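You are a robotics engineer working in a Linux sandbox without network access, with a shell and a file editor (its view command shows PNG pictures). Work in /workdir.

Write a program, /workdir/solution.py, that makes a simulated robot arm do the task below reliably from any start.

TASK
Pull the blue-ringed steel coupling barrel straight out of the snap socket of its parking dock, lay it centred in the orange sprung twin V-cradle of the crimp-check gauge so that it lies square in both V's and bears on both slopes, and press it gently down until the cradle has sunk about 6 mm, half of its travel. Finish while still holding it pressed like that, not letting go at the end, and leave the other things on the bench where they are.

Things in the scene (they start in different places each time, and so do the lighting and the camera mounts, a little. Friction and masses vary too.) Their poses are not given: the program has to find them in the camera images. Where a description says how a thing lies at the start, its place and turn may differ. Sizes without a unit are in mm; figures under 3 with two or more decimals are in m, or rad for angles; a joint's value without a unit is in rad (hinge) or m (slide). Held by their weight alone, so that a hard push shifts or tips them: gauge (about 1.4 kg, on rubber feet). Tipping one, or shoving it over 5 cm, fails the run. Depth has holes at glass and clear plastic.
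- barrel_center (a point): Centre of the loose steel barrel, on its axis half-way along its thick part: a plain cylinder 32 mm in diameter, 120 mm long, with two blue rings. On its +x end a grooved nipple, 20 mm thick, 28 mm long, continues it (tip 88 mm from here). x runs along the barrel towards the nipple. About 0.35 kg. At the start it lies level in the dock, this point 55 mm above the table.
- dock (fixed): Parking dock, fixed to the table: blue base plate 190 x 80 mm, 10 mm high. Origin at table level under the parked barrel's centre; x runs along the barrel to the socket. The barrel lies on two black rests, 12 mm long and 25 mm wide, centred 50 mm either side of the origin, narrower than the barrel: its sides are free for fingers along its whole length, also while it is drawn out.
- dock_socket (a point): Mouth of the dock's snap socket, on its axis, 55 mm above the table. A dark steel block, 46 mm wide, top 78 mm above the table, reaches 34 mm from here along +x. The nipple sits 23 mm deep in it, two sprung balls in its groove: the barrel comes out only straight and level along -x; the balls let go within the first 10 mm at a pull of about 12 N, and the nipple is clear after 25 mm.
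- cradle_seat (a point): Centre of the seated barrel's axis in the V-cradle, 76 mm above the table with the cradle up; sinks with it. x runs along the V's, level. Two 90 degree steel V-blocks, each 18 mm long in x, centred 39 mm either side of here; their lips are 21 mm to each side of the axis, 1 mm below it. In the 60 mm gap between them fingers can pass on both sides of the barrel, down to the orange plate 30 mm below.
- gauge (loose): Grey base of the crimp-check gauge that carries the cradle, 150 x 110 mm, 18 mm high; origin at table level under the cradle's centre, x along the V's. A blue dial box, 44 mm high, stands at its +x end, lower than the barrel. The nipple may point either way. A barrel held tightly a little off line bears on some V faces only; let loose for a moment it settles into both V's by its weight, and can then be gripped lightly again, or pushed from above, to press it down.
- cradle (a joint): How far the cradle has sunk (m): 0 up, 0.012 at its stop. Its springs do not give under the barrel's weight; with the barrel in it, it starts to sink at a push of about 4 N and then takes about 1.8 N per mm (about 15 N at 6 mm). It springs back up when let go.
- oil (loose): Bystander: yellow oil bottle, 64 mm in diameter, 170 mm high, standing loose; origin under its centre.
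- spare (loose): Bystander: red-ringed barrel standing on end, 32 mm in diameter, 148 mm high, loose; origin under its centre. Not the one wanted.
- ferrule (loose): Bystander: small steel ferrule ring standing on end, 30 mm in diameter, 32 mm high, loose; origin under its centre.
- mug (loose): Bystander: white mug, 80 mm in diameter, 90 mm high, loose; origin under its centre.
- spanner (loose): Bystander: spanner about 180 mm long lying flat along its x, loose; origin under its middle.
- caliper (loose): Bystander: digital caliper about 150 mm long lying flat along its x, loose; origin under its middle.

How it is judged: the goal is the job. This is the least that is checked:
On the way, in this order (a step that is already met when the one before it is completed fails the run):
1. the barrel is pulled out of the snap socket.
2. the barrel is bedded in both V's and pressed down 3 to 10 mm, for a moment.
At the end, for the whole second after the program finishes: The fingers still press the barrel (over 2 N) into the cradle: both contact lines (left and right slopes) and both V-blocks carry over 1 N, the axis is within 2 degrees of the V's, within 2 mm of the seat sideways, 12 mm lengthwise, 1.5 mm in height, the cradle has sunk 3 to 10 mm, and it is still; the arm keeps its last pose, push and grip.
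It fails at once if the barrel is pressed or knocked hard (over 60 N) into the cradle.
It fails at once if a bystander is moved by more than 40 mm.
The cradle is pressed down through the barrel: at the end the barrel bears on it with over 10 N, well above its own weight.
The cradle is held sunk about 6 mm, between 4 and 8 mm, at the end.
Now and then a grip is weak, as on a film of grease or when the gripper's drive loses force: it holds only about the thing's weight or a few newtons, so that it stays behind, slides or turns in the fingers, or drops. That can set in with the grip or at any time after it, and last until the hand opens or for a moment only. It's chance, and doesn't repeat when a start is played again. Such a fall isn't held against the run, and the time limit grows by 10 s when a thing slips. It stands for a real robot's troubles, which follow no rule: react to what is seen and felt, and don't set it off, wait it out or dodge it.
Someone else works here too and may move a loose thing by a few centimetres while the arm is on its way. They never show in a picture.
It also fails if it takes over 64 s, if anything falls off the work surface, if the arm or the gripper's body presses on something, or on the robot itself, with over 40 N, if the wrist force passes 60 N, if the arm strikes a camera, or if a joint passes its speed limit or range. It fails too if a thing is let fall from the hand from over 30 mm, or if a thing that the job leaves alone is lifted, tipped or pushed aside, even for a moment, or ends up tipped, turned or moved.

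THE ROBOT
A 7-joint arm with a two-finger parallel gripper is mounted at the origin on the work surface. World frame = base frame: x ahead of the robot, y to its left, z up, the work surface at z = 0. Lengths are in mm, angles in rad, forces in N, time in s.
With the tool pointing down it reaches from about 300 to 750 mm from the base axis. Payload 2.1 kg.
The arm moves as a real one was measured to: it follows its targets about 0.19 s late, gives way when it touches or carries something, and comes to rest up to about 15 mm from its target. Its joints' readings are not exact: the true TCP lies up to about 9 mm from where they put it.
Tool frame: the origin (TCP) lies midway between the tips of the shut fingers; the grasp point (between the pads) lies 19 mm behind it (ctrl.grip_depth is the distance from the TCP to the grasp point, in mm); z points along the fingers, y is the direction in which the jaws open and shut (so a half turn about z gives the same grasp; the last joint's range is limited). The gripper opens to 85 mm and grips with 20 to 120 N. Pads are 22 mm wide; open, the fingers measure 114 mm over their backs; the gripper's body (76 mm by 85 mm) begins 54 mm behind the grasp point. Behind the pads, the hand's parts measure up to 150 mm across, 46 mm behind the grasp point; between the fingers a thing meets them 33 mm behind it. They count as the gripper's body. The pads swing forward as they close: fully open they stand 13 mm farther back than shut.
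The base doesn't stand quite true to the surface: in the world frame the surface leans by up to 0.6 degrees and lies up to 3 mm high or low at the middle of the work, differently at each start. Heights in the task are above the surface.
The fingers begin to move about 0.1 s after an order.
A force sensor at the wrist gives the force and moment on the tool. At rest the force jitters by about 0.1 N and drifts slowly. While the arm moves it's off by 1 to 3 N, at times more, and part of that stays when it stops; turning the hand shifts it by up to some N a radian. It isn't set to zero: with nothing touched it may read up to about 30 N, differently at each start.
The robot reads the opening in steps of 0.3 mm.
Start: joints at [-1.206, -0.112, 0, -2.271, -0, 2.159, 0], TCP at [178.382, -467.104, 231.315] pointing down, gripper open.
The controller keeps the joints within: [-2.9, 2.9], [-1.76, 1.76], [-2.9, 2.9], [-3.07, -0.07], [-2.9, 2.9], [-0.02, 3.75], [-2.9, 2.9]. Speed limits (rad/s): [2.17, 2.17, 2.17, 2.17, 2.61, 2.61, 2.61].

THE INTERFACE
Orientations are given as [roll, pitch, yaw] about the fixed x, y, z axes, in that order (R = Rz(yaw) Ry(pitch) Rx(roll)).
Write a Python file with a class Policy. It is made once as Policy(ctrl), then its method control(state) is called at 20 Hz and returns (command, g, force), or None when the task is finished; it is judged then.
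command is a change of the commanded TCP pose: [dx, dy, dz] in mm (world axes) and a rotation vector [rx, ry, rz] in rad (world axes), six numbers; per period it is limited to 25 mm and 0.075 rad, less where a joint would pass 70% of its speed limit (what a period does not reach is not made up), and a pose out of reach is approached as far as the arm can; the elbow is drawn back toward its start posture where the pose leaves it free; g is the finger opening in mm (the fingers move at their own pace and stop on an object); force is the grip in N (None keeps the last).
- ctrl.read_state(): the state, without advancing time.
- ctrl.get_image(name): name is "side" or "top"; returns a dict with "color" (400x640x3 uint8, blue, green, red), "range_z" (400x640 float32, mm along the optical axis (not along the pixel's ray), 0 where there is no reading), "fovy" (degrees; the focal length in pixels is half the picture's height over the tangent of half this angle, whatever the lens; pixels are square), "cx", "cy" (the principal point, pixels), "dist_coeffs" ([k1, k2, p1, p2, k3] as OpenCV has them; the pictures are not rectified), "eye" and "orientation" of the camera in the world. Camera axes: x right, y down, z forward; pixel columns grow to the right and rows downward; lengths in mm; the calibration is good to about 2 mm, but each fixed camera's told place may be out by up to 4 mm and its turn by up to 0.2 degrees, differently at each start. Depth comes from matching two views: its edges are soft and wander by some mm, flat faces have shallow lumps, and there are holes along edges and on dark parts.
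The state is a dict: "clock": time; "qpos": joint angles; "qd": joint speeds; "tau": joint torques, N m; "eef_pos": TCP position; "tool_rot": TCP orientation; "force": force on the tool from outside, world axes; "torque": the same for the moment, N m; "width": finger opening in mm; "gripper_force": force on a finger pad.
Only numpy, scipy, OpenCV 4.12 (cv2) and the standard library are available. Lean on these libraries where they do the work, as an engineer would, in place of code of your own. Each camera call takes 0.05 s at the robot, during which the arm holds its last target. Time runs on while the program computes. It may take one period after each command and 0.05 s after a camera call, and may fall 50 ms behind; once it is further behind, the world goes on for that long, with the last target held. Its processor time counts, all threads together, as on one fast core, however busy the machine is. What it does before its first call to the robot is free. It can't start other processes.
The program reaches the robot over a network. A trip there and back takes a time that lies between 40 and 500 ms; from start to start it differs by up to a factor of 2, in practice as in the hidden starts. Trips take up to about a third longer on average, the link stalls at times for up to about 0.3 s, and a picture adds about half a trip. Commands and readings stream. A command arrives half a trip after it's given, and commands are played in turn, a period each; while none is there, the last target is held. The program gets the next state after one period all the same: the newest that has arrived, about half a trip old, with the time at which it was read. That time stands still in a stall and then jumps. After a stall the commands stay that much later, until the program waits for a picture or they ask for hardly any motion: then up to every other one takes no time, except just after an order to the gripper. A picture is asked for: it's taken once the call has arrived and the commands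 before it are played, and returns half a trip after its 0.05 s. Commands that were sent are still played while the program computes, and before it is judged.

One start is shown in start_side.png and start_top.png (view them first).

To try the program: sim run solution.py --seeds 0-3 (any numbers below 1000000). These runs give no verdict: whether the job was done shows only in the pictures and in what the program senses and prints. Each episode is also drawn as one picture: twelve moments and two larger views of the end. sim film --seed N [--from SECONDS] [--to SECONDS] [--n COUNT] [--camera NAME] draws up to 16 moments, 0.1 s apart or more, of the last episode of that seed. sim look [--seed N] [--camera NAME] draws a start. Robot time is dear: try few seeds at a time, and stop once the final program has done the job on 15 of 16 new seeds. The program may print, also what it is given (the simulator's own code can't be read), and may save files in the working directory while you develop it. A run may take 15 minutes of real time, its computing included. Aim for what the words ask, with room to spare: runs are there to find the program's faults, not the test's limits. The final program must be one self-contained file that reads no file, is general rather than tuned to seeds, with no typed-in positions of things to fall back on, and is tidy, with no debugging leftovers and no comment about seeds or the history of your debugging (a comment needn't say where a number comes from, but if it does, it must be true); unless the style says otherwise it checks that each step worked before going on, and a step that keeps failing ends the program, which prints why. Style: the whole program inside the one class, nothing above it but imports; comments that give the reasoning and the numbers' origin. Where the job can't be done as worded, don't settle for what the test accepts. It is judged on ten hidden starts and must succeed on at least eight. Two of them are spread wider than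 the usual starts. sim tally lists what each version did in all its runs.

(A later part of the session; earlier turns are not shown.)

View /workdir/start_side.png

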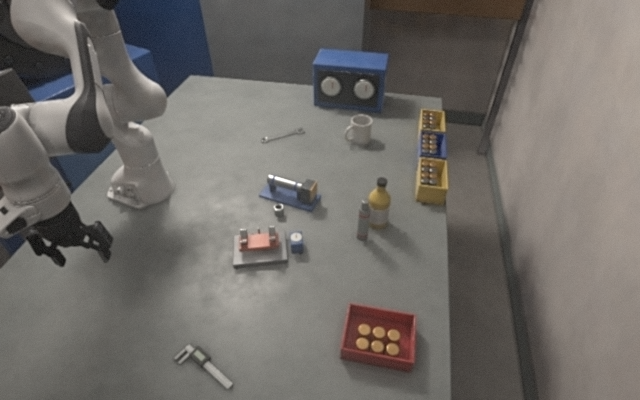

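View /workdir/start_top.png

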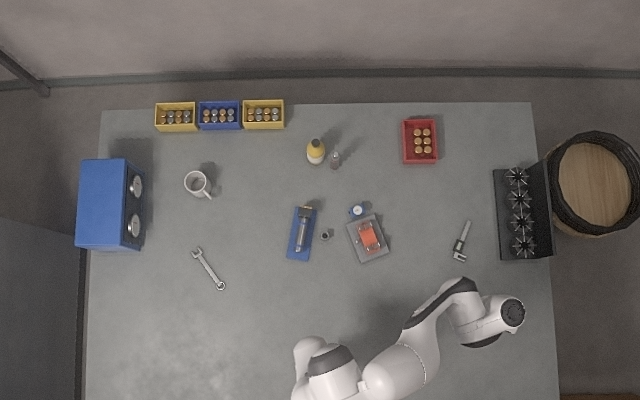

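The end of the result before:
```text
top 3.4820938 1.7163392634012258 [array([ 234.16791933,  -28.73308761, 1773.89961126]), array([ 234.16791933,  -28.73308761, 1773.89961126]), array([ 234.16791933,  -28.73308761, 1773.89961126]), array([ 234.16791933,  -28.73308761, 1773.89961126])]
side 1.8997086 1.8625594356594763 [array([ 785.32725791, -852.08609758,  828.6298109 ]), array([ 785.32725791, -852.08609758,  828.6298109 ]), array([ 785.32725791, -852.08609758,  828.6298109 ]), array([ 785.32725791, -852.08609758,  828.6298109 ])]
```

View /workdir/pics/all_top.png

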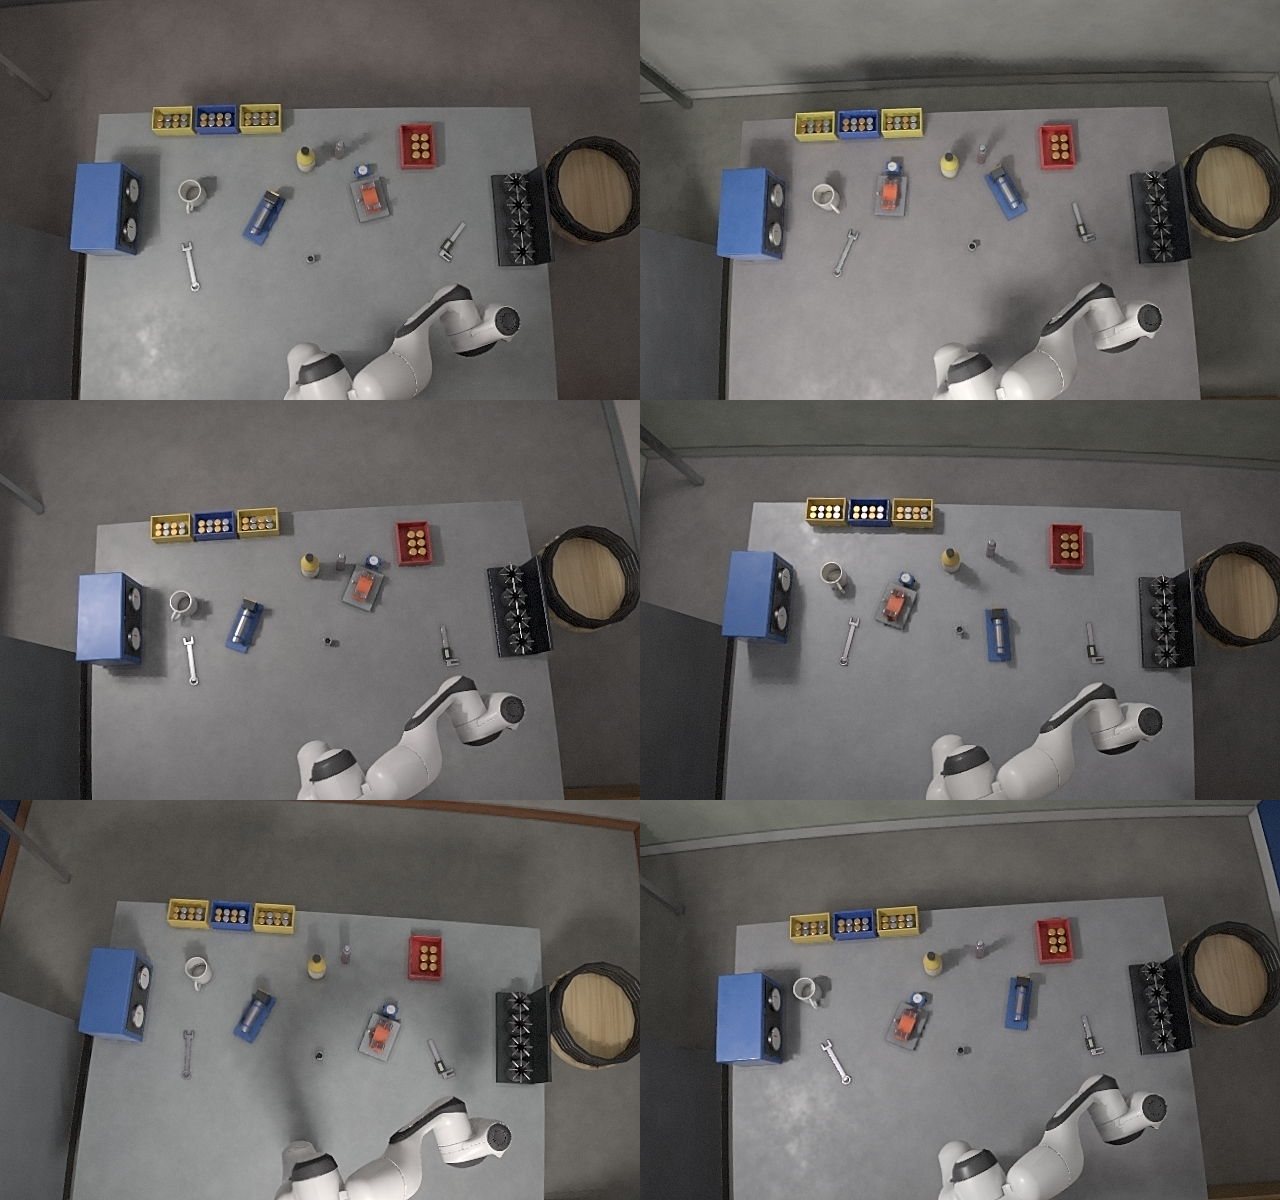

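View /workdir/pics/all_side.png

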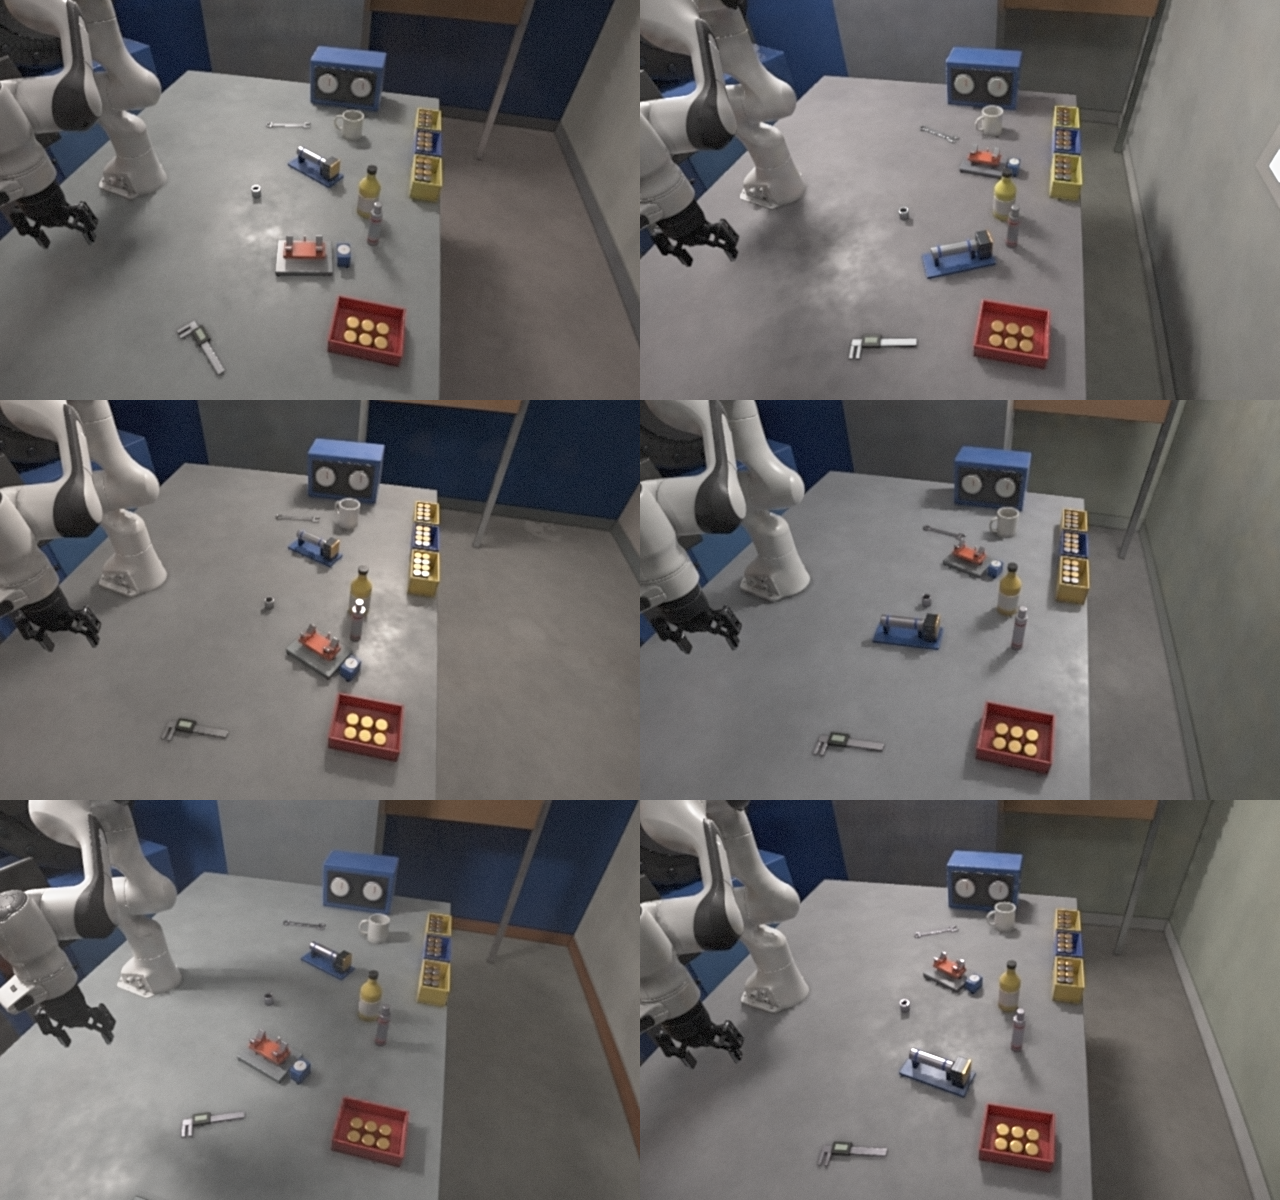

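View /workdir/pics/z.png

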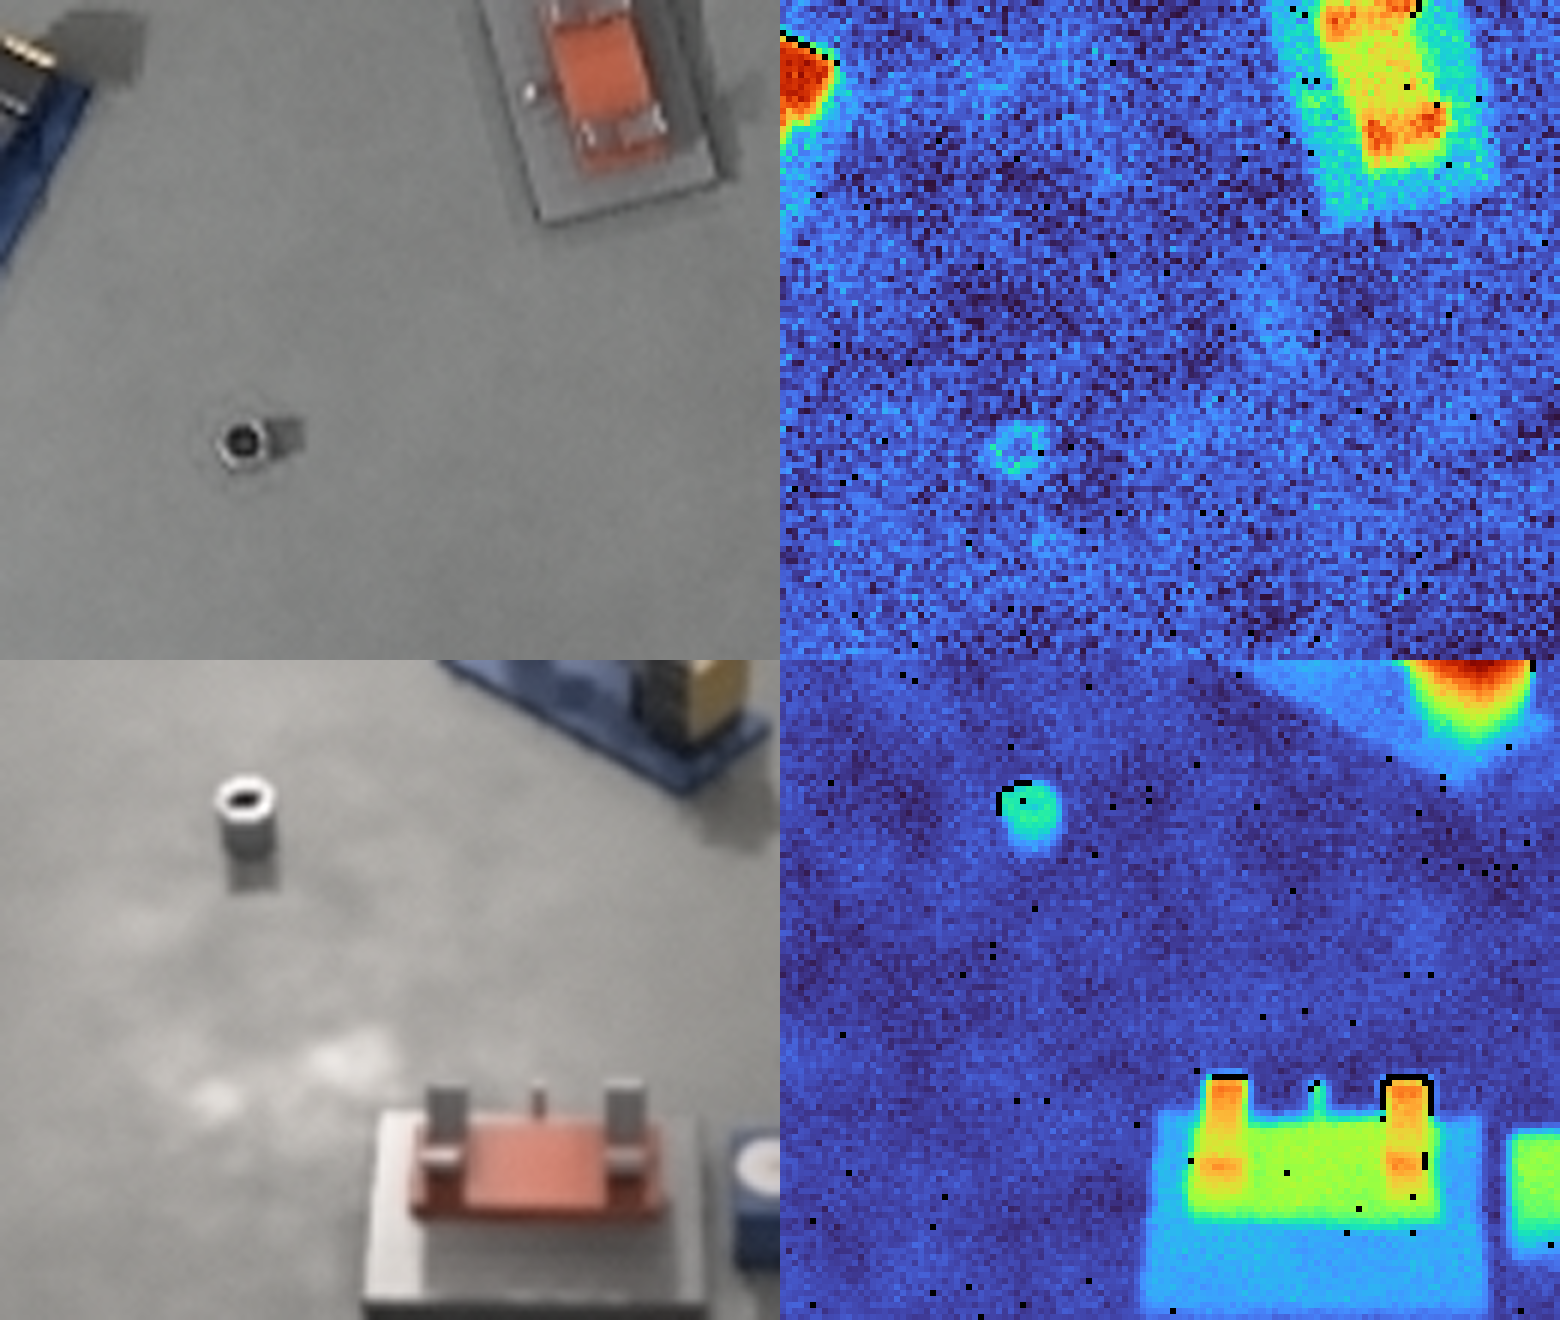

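```bash
cd /workdir; cat > dev/common.py <<'E'
import pickle,numpy as np,cv2
from scipy.spatial.transform import Rotation as Ro
def cam(im):
    f=200/np.tan(np.radians(im['fovy'])/2)
    K=np.array([[f,0,im['cx']],[0,f,im['cy']],[0,0,1]])
    R=Ro.from_euler('xyz',im['orientation']).as_matrix()
    yy,xx=np.mgrid[:400,:640]
    u=cv2.undistortPointsIter(np.dstack([xx,yy]).reshape(-1,1,2).astype(float),K,im['dist_coeffs'],None,None,(3,20,1e-6)).reshape(400,640,2)
    rays=np.dstack([u,np.ones((400,640))])@R.T
    return K,R,rays
def proj(im,P):
    f=200/np.tan(np.radians(im['fovy'])/2)
    R=Ro.from_euler('xyz',im['orientation']).as_matrix()
    c=(P-im['eye'])@R; u=c[...,:2]/c[...,2:]
    u=u*(1+im['dist_coeffs'][0]*(u**2).sum(-1,keepdims=True))
    return u*f+[im['cx'],im['cy']]
def cloud(ims):
    Z=np.array([i['range_z'] for i in ims]);n=(Z>0).sum(0);z=Z.sum(0)/np.maximum(n,1)
    return ims[0]['eye']+cam(ims[0])[2]*z[...,None],n>0
def plane(P,ok):
    m=ok&(P[...,0]>250)&(P[...,0]<800)&(abs(P[...,1])<450)&(abs(P[...,2])<30)
    p=P[m];A=np.c_[p[:,0]-550,p[:,1],np.ones(len(p))];k=np.ones(len(p),bool)
    for _ in range(6):
        c=np.linalg.lstsq(A[k],p[k,2],rcond=None)[0];r=p[:,2]-A@c;k=abs(r)<2.5*r[k].std()
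    return c,r[k].std()
E
cat > dev/v2.py <<'E'
import sys;sys.path.insert(0,'dev')
from common import *
rows=[];hs=[]
for s in range(6):
    d=pickle.load(open(f'data/s{s}.pkl','rb'));row=[];hr=[]
    for n in('top','side'):
        P,ok=cloud(d[n]);c,sd=plane(P,ok);print(s,n,np.degrees(c[:2]).round(2),c[2].round(1),sd.round(2))
        h=P[...,2]-(c[0]*(P[...,0]-550)+c[1]*P[...,1]+c[2])
        hr.append(cv2.applyColorMap(np.clip(128+12*cv2.blur(np.clip(h,-15,15),(3,3)),0,255).astype(np.uint8),cv2.COLORMAP_TURBO))
        col=np.mean([i['color'] for i in d[n]],0).astype(np.uint8)
        hsv=cv2.cvtColor(col,cv2.COLOR_BGR2HSV)
        reg=ok&(P[...,0]>250)&(P[...,0]<750)&(abs(P[...,1])<380)
        for m in(reg&(hsv[...,0]<14)&(hsv[...,0]>3)&(hsv[...,1]>100)&(abs(h-46)<8),reg&(abs(hsv[...,0]-110.)<12)&(hsv[...,1]>80)&(h<20)):
            k,l,st,ce=cv2.connectedComponentsWithStats(cv2.dilate(m.astype(np.uint8),np.ones((3,3))));i=1+st[1:,4].argmax();x,y=ce[i].astype(int)
            r=40 if n=='top' else 50
            row.append(cv2.resize(col[y-r:y+r,x-r:x+r],(480,480),interpolation=cv2.INTER_CUBIC))
    rows.append(np.hstack(row));hs.append(np.hstack(hr))
cv2.imwrite('pics/z.png',np.vstack(rows[:3]));cv2.imwrite('pics/z2.png',np.vstack(rows[3:]));cv2.imwrite('pics/h.png',np.vstack(hs[:3]))
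E
python3 dev/v2.py
```

View /workdir/pics/z.png

View /workdir/pics/z2.png

View /workdir/pics/h.png

```text
0 top [-0.02  0.38] 8.4 2.74
0 side [-0.2   0.51] 3.3 1.18
1 top [-0.6   0.17] -1.5 2.86
1 side [-0.61  0.  ] -1.5 1.22
2 top [0.22 0.39] 2.6 2.85
2 side [0.29 0.55] -1.7 1.26
3 top [0.49 0.05] -2.3 2.93
3 side [0.6  0.02] -7.1 1.22
4 top [-0.44 -0.15] 4.7 2.74
4 side [-0.38  0.09] 4.2 1.27
5 top [-0.1   0.55] -2.8 2.69
5 side [0.03 0.67] 2.8 1.19
```

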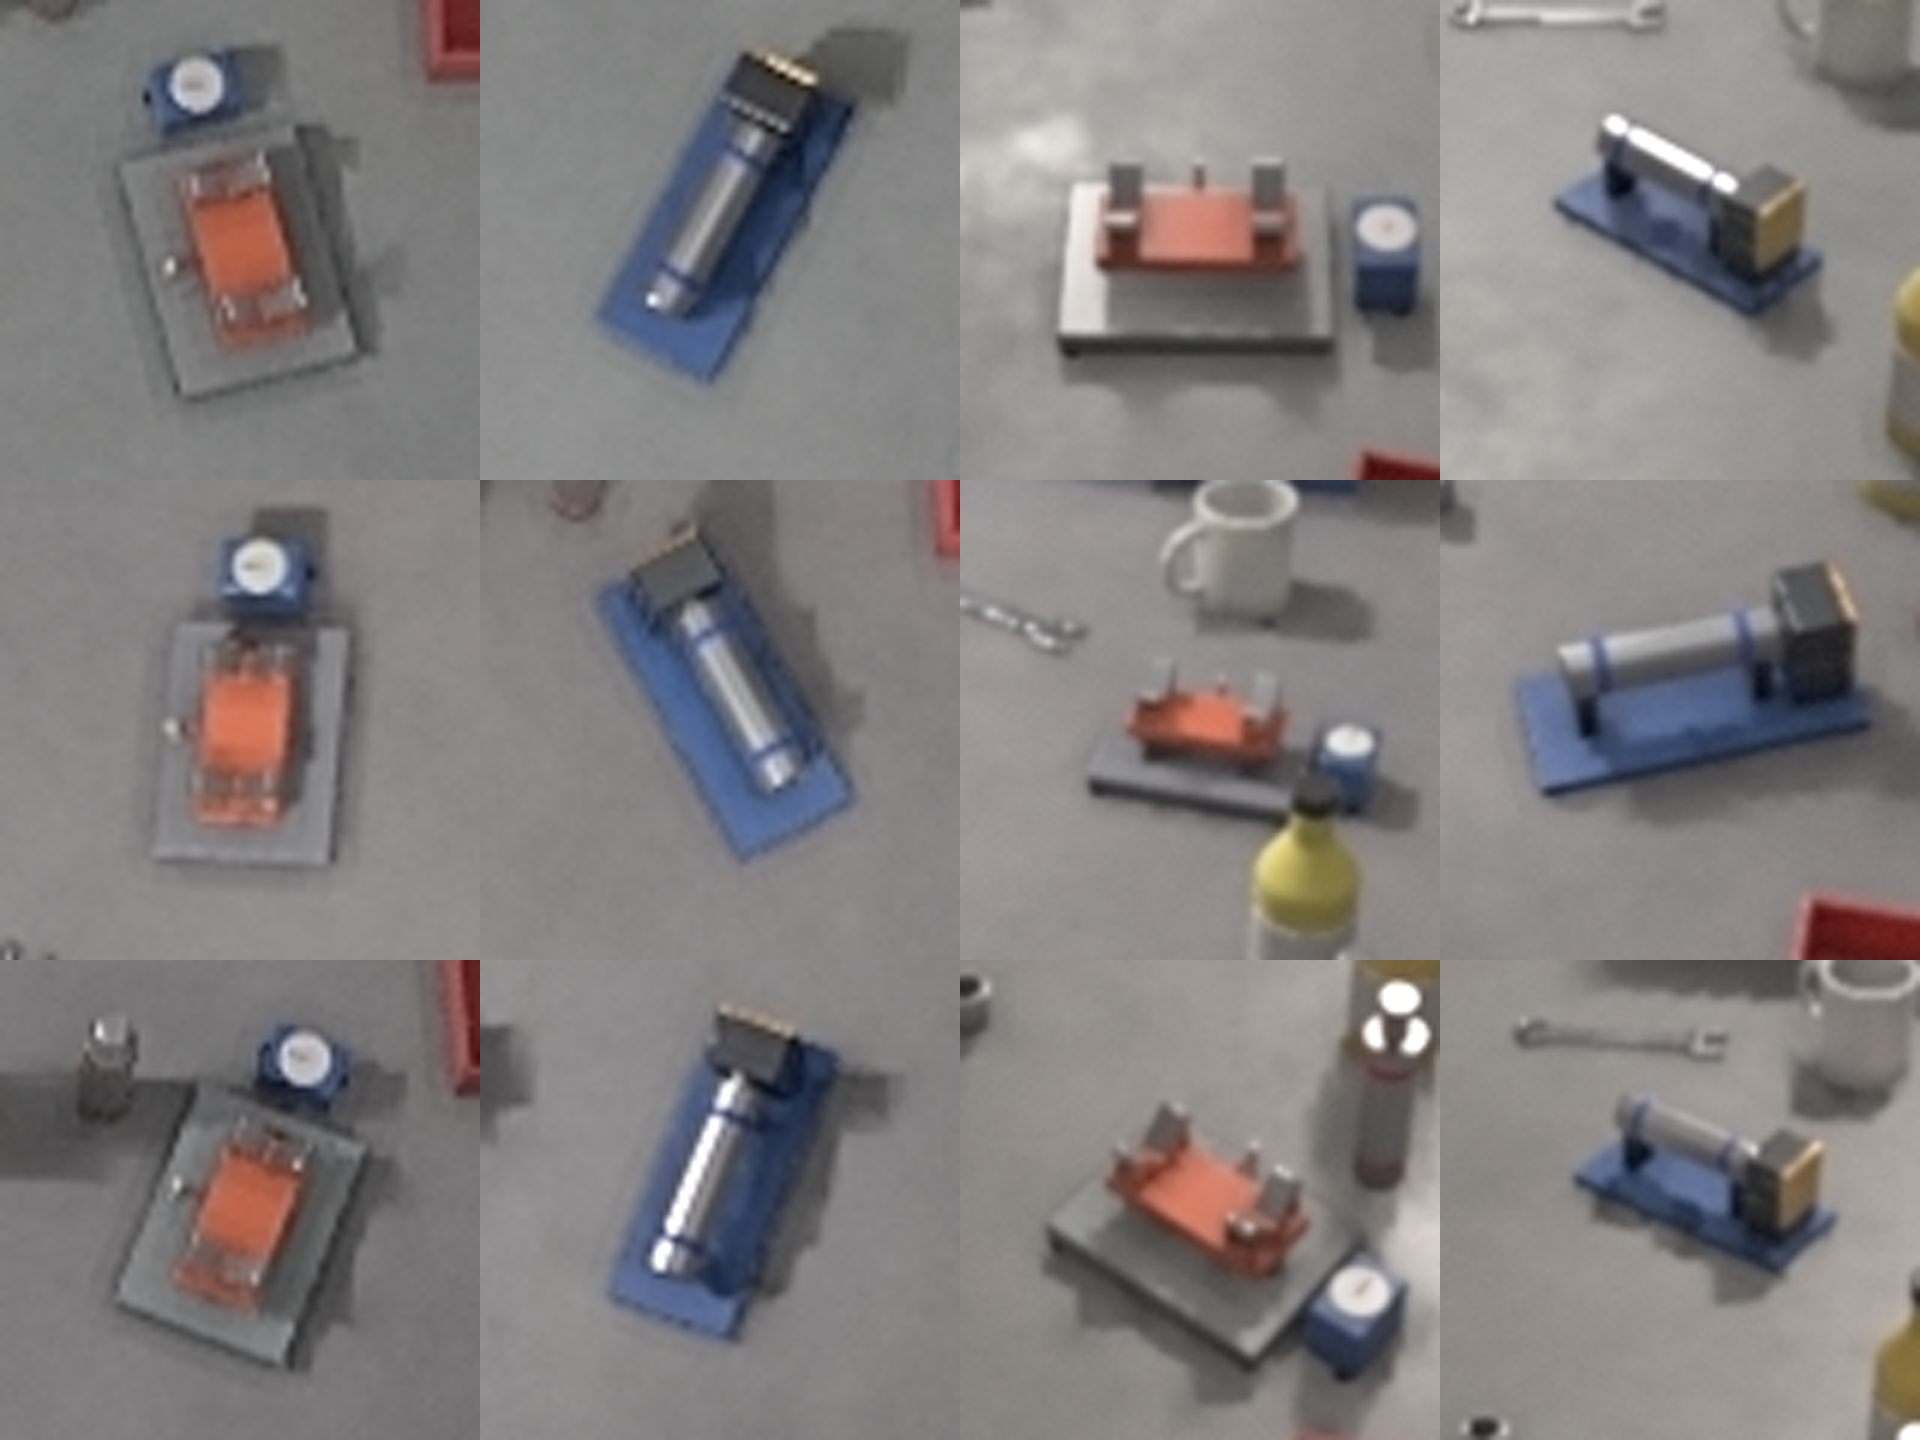

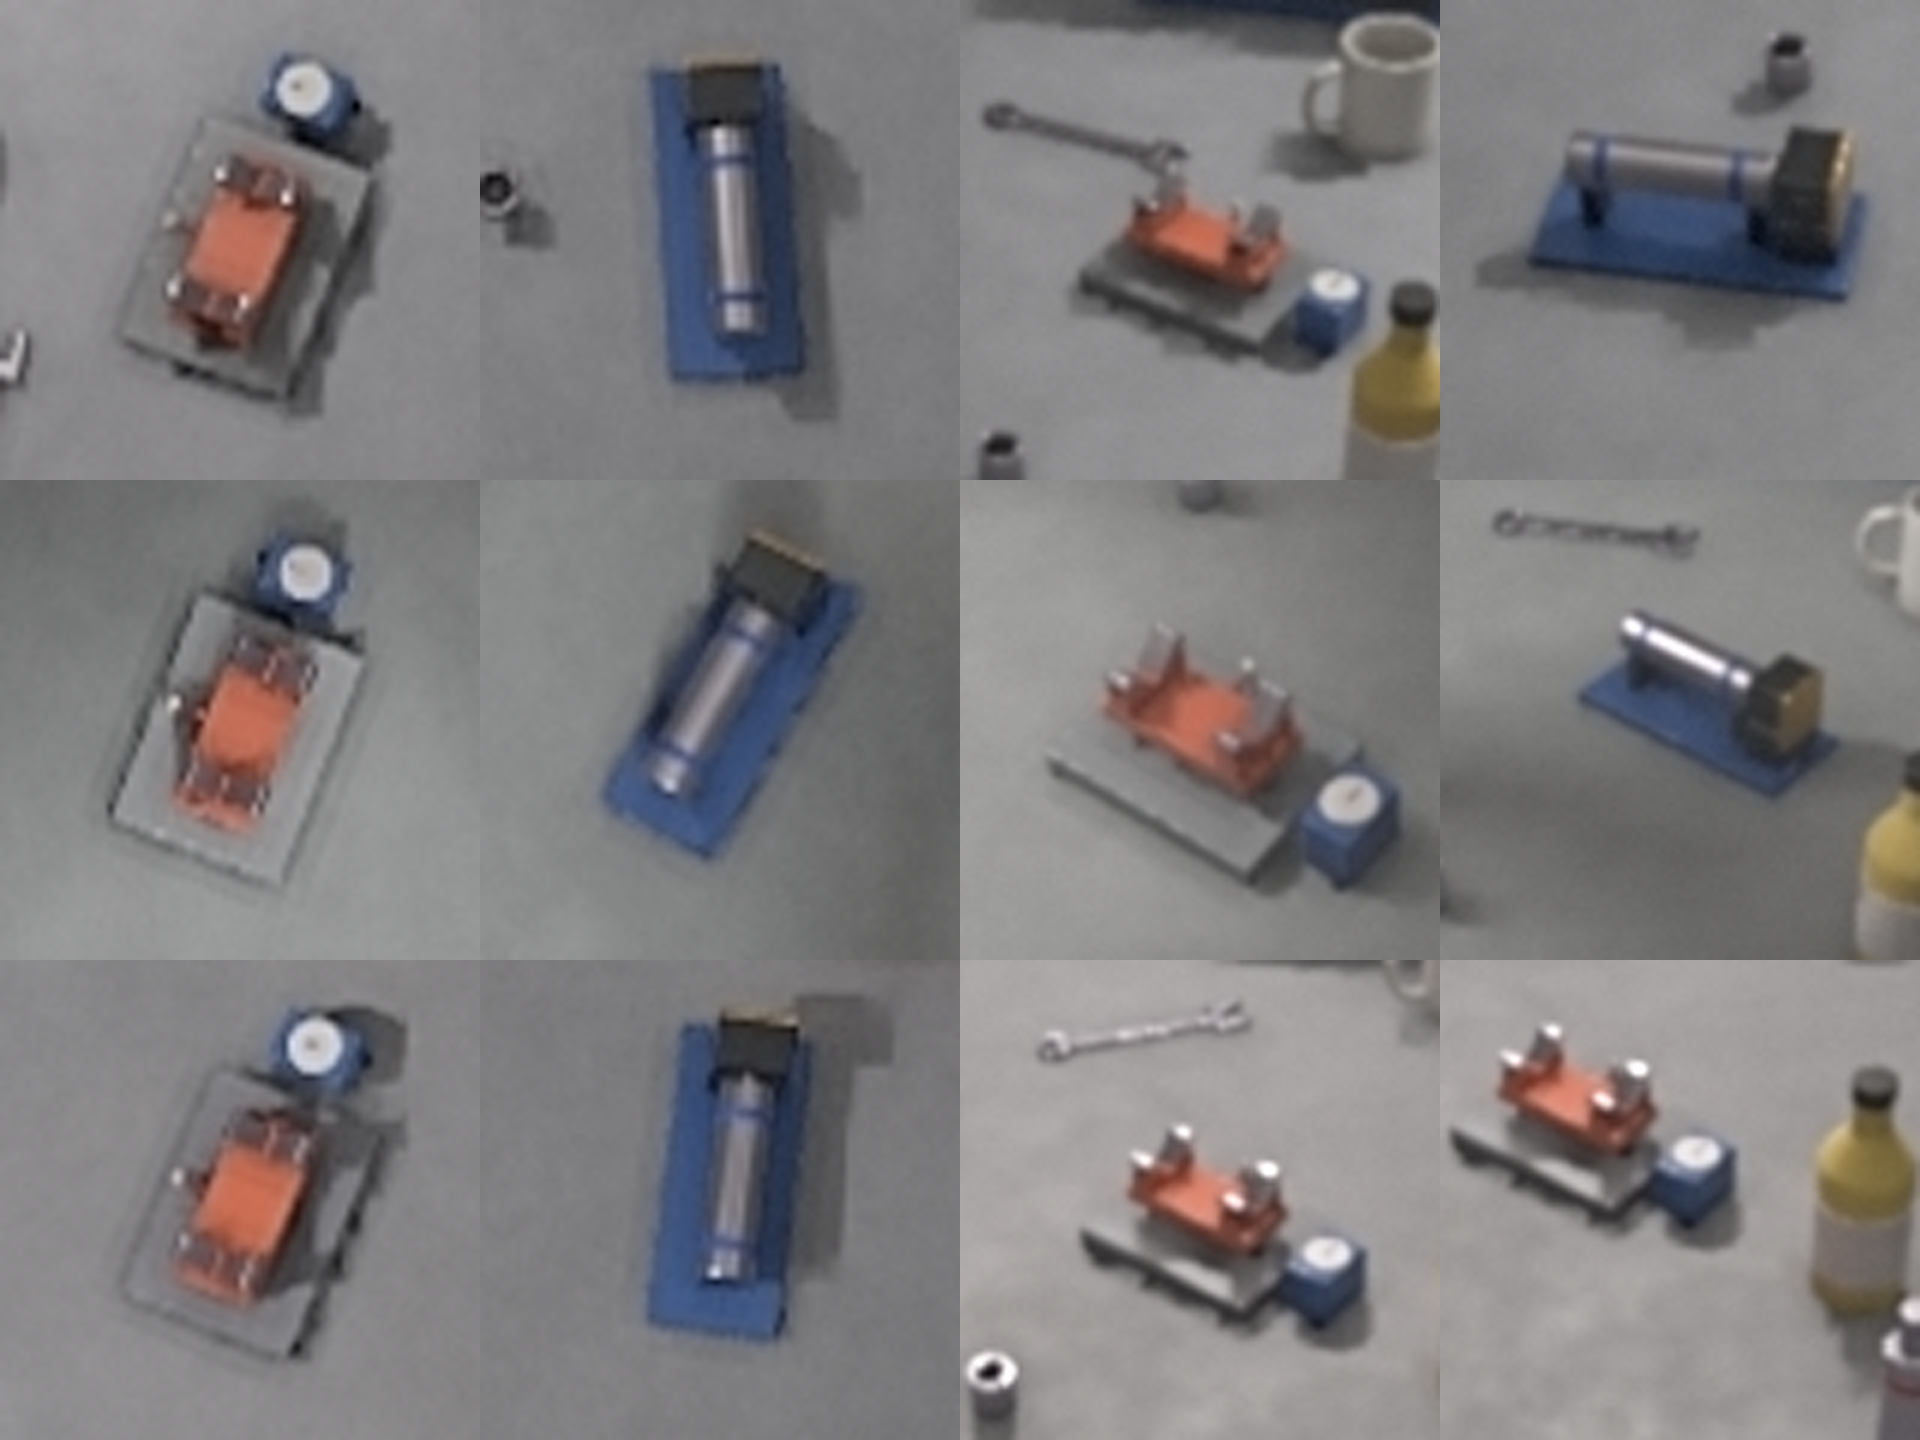

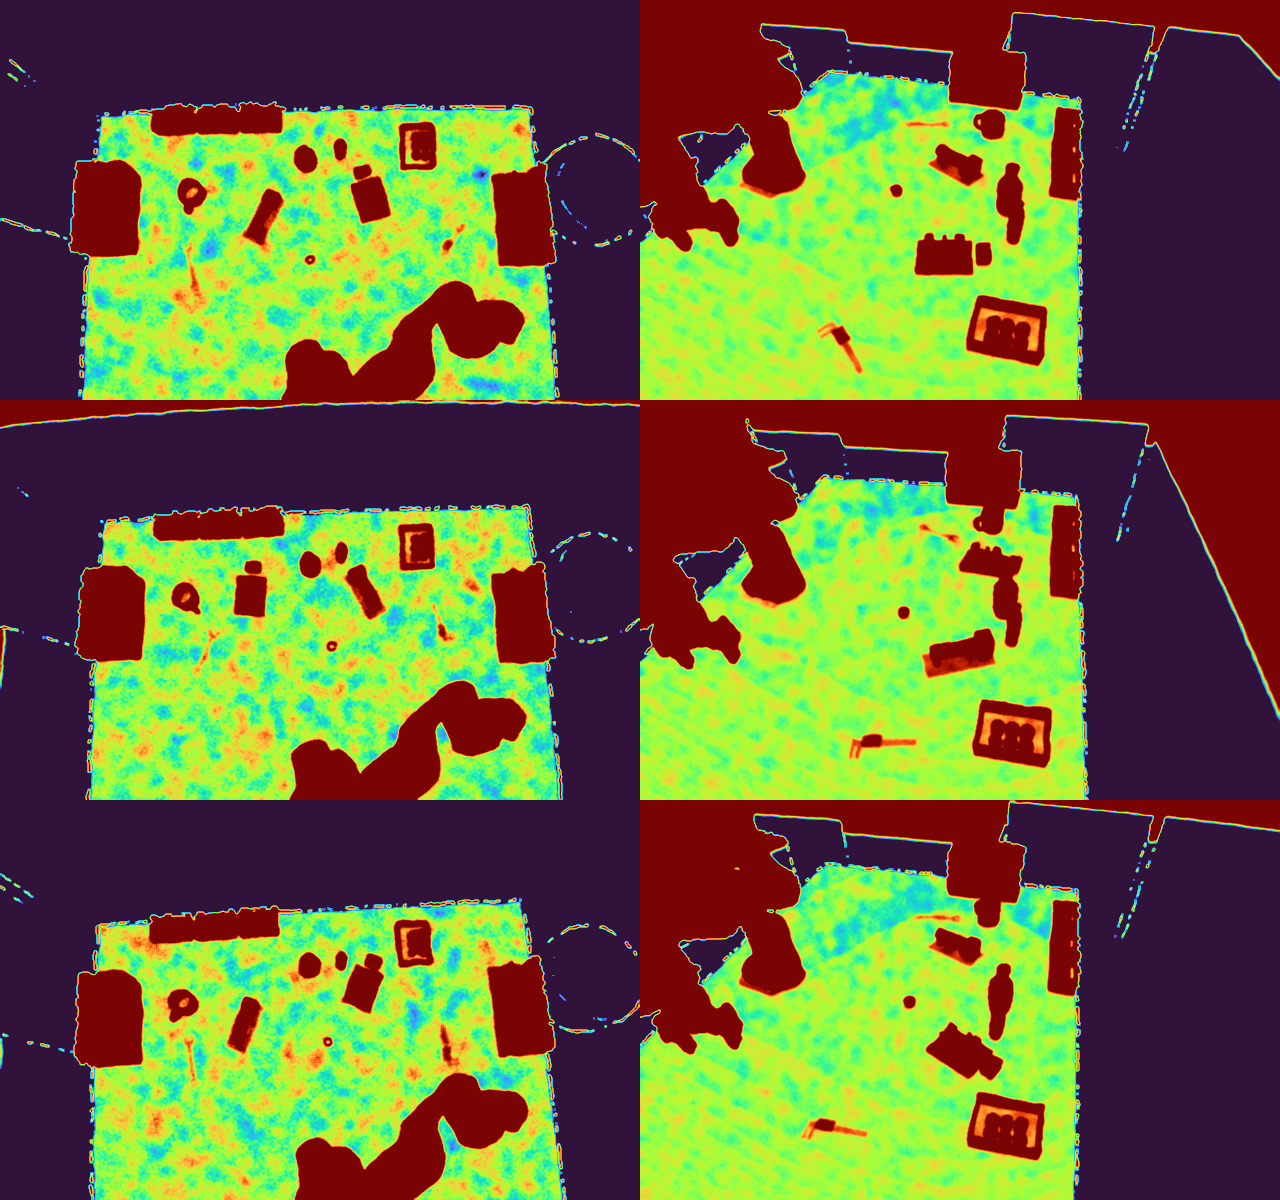

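```bash
cd /workdir; cat > dev/v3.py <<'E'
import sys;sys.path.insert(0,'dev')
from common import *
from scipy.optimize import least_squares
import itertools
def box(x0,x1,y0,y1,z0,z1): return np.array(list(itertools.product((x0,x1),(y0,y1),(z0,z1))),float)
a=np.linspace(0,2*np.pi,16,endpoint=False)
def rod(x0,x1,r,z): return np.array([(x,r*np.cos(t),z+r*np.sin(t)) for x in(x0,x1) for t in a])
def dock(g):
    return [(box(g[0]-95-g[1],g[0]+95+g[1],-40-g[1],40+g[1],0,10),-1),(box(-56,-44,-12.5,12.5,10,40),0),(box(44,56,-12.5,12.5,10,40),0),(rod(-60,60,16,55),0),(box(g[2],g[3],-23,23,10,78),0)]
def gauge(g):
    L,W,zb,dx,dl,dw,dr,vw,dz=g
    p=[(box(-L,L,-W,W,zb,46),1),(box(dx-dl,dx+dl,-dw,dw,dz,44),-1),(np.c_[dx+dr*np.cos(a),dr*np.sin(a),45+0*a],0)]
    for x in(-39,39):
        for s in(-1,1): p.append((np.array([(x+e,s*y,z) for e in(-9,9) for y,z in((0,53.4),(21,75),(21+vw,75-vw),(vw,53.4-vw))]),0))
    return p
def world(V,pose,p):
    c,s=np.cos(pose[2]),np.sin(pose[2]);x=pose[0]+c*p[...,0]-s*p[...,1];y=pose[1]+s*p[...,0]+c*p[...,1];k=V['pl']
    return np.stack([x,y,p[...,2]+k[0]*(x-550)+k[1]*y+k[2]],-1)
def render(V,parts,pose,o):
    im=np.full((440,440),128,np.uint8)
    for p,v in parts:
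        u=(proj(V['im'],world(V,pose,p))-o+.5)*4-.5
        cv2.fillConvexPoly(im,cv2.convexHull(np.round(u*16).astype(np.int32)),128+127*v,cv2.LINE_8,4)
    return cv2.GaussianBlur((cv2.resize(im,(110,110),interpolation=cv2.INTER_AREA)-128.)/127,(0,0),1.0)
VS=[]
for s in range(6):
    d=pickle.load(open(f'data/s{s}.pkl','rb'))
    for n in('top','side'):
        P,ok=cloud(d[n]);c,sd=plane(P,ok);h=P[...,2]-(c[0]*(P[...,0]-550)+c[1]*P[...,1]+c[2])
        col=np.mean([i['color'] for i in d[n]],0)
        w=(col[...,2]-col[...,0])/(col[...,2]+col[...,0]+10)
        reg=ok&(P[...,0]>250)&(P[...,0]<780)&(abs(P[...,1])<380)
        w-=np.median(w[reg&(abs(h)<4)])
        V=dict(im=d[n][0],pl=c,w=w,col=col,h=h,P=P,s=s,n=n)
        def big(m):
            k,l,st,ce=cv2.connectedComponentsWithStats(cv2.dilate(m.astype(np.uint8),np.ones((5,5))));i=1+st[1:,4].argmax();return m&(l==i)
        mo=big(reg&(w>.25)&(abs(h-46)<8)&(P[...,0]<680));mb=big(reg&(w<-.2)&(h<18))
        print(s,n,np.percentile(w[mo],[25,50,75]).round(2),np.percentile(w[mb],[25,50,75]).round(2))
        if n=='top':
            g=P[mo].mean(0);b=P[reg&(w<-.2)&(h>30)&(np.linalg.norm(P-g,axis=-1)<130)].mean(0);G=[g[0],g[1],np.arctan2(*(b-g)[1::-1])]
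            p=P[mb][:,:2];v=np.linalg.svd(p-p.mean(0),full_matrices=False)[2][0];v*=np.sign(v[0]);Dk=[*p.mean(0),np.arctan2(v[1],v[0])]
        V['gauge']=np.array(G);V['dock']=np.array(Dk);VS.append(V)
for name,f,g,hi in(('dock',dock,[15,0,65,99],0),('gauge',gauge,[53,26,40,103,17,24,14,6,3],1)):
    g=np.array(g,float)
    for V in VS:
        o=np.round(proj(V['im'],world(V,V[name],np.array([20.,0,30])))).astype(int)-55;V['o']=o
        V['t']=cv2.GaussianBlur(np.clip(V['w']/.36,-1,hi),(0,0),.7)[o[1]:o[1]+110,o[0]:o[0]+110]
    def res(V,g,p): return (render(V,f(g),p,V['o'])-V['t']).ravel()
    def gn(fun,x,st,n):
        for _ in range(n):
            r=fun(x);J=np.array([(fun(x+e)-fun(x-e))/2 for e in np.diag(st)]).T;w=1/np.sqrt(1+(r/.4)**2)
            x=x-st*np.linalg.lstsq(J*w[:,None],r*w,rcond=None)[0]
        return x
    for it in range(6):
        for V in VS: V[name]=gn(lambda p:res(V,g,p),V[name],np.array([1,1,.015]),10)
        g=gn(lambda g:np.concatenate([res(V,g,V[name]) for V in VS]),g,np.ones(len(g)),2);print(name,g.round(1))
    for T,S in zip(VS[::2],VS[1::2]): print(T['s'],(T[name]*[1,1,57.3]).round(1),((S[name]-T[name])*[1,1,57.3]).round(2))
    rows=[]
    for V in VS[:4]:
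        r=render(V,f(g),V[name],V['o']);rows.append(np.vstack([V['t'],r,r-V['t']]))
    cv2.imwrite(f'pics/f_{name}.png',cv2.resize(np.clip(128+127*np.hstack(rows),0,255).astype(np.uint8),None,fx=3,fy=3))
out=[]
for name,z in(('dock',68),('gauge',46)):
  row=[]
  for k in(0,1):
    yy,xx=np.mgrid[80:-80:-.33,-120:150:.33];acc=[]
    for V in VS[k::2]:
        u=proj(V['im'],world(V,V[name],np.dstack([xx,yy,z+0*xx]))).astype(np.float32);acc.append(cv2.remap(V['col'].astype(np.float32),u[...,0],u[...,1],cv2.INTER_CUBIC))
    im=np.clip(np.mean(acc,0),0,255).astype(np.uint8)
    for x in range(-120,150,20):
        for y in range(-80,81,20): cv2.circle(im,(int((x+120)/.33),int((80-y)/.33)),3 if x==0 and y==0 else 1,(0,255,0),-1)
    row.append(im)
  out.append(np.hstack(row))
cv2.imwrite('pics/z.png',np.vstack(out))
pickle.dump(VS,open('data/VS.pkl','wb'))
E
python3 dev/v3.py
```

View /workdir/pics/z.png

View /workdir/pics/f_gauge.png

```text
0 top [0.32 0.38 0.41] [-0.33 -0.28 -0.24]
0 side [0.26 0.27 0.3 ] [-0.22 -0.21 -0.2 ]
1 top [0.33 0.37 0.39] [-0.31 -0.28 -0.24]
1 side [0.31 0.33 0.35] [-0.29 -0.26 -0.24]
2 top [0.33 0.38 0.4 ] [-0.31 -0.27 -0.24]
2 side [0.28 0.3  0.31] [-0.27 -0.25 -0.23]
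3 top [0.29 0.33 0.34] [-0.29 -0.27 -0.25]
3 side [0.32 0.35 0.37] [-0.31 -0.29 -0.26]
4 top [0.31 0.35 0.37] [-0.31 -0.29 -0.25]
4 side [0.28 0.32 0.34] [-0.26 -0.24 -0.22]
5 top [0.32 0.37 0.4 ] [-0.32 -0.29 -0.26]
5 side [0.27 0.29 0.31] [-0.23 -0.22 -0.21]
dock [ 14.5  -1.9  68.  102.3]
dock [ 13.9  -2.6  69.5 105.2]
dock [ 13.6  -2.8  70.3 105.9]
dock [ 13.5  -2.9  70.8 105.9]
dock [ 13.3  -3.   71.1 105.4]
dock [ 13.   -3.1  71.3 105. ]
0 [535.8 195.9 -27.3] [ 0.98  9.73 -6.48]
1 [ 619.6 -176.5   25.3] [ 4.55 -8.49  1.12]
2 [525.5 274.4 -22.7] [-5.62  6.16  0.82]
3 [ 450.5 -131.5    4.7] [0.46 7.27 0.28]
4 [523.1 245.9 -23.7] [ 1.24  3.65 -1.52]
5 [ 561.1 -224.3  -12.3] [-2.19 -0.43  0.47]
/workdir/dev/v3.py:40: RuntimeWarning: Mean of empty slice.
  g=P[mo].mean(0);b=P[reg&(w<-.2)&(h>30)&(np.linalg.norm(P-g,axis=-1)<130)].mean(0);G=[g[0],g[1],np.arctan2(*(b-g)[1::-1])]
numpy/_core/_methods.py:136: RuntimeWarning: invalid value encountered in divide
  ret = um.true_divide(
/workdir/dev/v3.py:46: RuntimeWarning: invalid value encountered in cast
  o=np.round(proj(V['im'],world(V,V[name],np.array([20.,0,30])))).astype(int)-55;V['o']=o
/workdir/dev/v3.py:47: RuntimeWarning: overflow encountered in scalar add
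  V['t']=cv2.GaussianBlur(np.clip(V['w']/.36,-1,hi),(0,0),.7)[o[1]:o[1]+110,o[0]:o[0]+110]
/workdir/dev/v3.py:23: RuntimeWarning: invalid value encountered in cast
  cv2.fillConvexPoly(im,cv2.convexHull(np.round(u*16).astype(np.int32)),128+127*v,cv2.LINE_8,4)
Traceback (most recent call last):
  File "/workdir/dev/v3.py", line 55, in <module>
    for V in VS: V[name]=gn(lambda p:res(V,g,p),V[name],np.array([1,1,.015]),10)
                         ~~^^^^^^^^^^^^^^^^^^^^^^^^^^^^^^^^^^^^^^^^^^^^^^^^^^^^^
  File "/workdir/dev/v3.py", line 51, in gn
    r=fun(x);J=np.array([(fun(x+e)-fun(x-e))/2 for e in np.diag(st)]).T;w=1/np.sqrt(1+(r/.4)**2)
  File "/workdir/dev/v3.py", line 55, in <lambda>
    for V in VS: V[name]=gn(lambda p:res(V,g,p),V[name],np.array([1,1,.015]),10)
                                     ~~~^^^^^^^
  File "/workdir/dev/v3.py", line 48, in res
    def res(V,g,p): return (render(V,f(g),p,V['o'])-V['t']).ravel()
                            ~~~~~~~~~~~~~~~~~~~~~~~^~~~~~~
ValueError: operands could not be broadcast together with shapes (110,110) (0,0)
```

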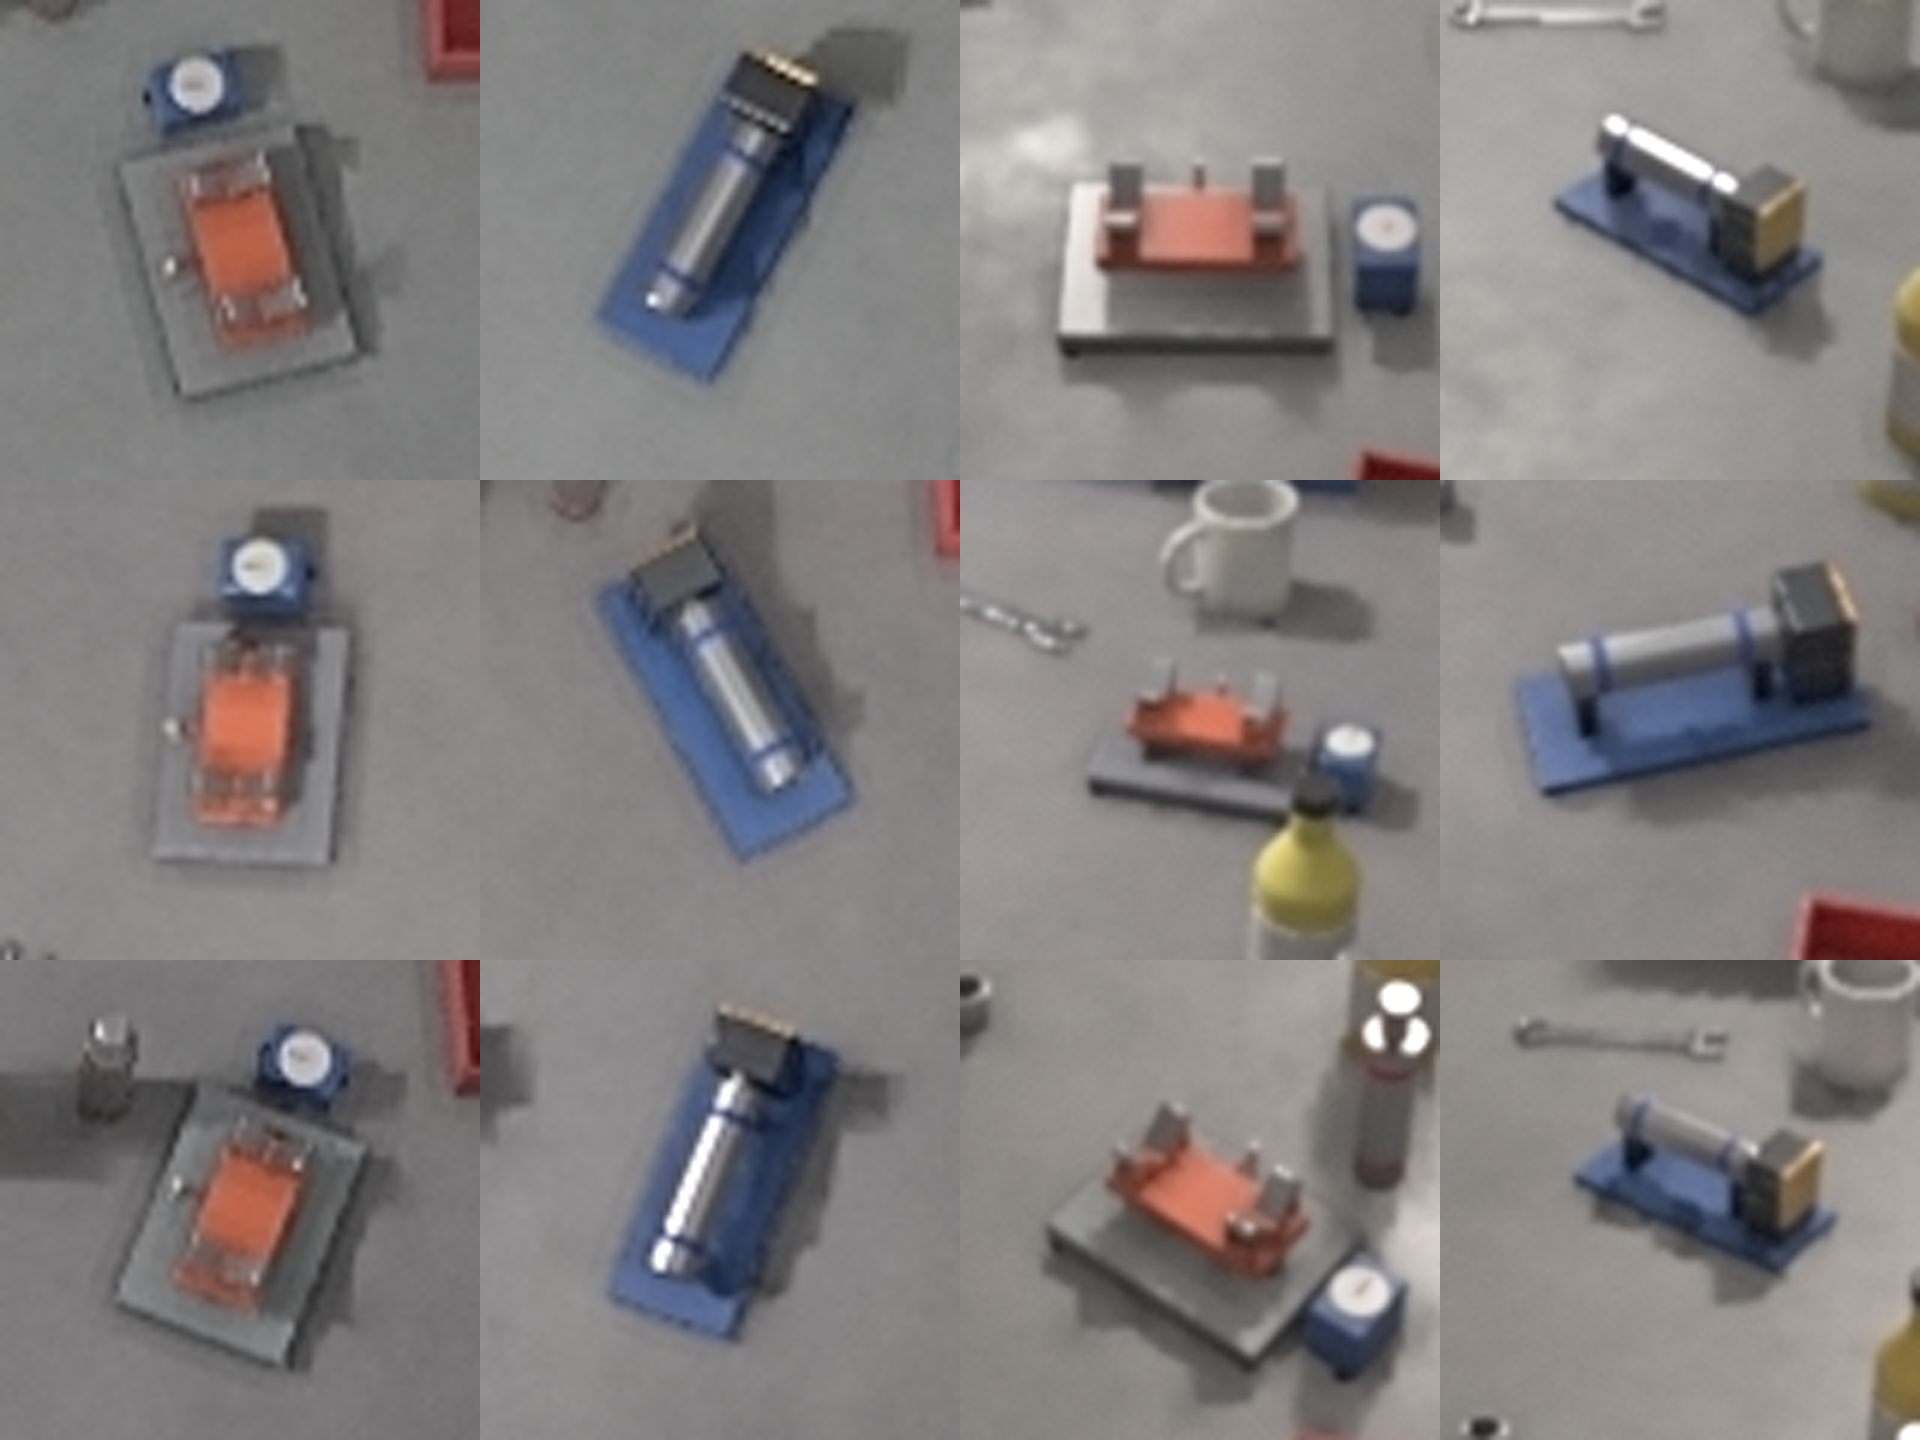

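```text
The path /workdir/pics/f_gauge.png does not exist. Please provide a valid path.
```

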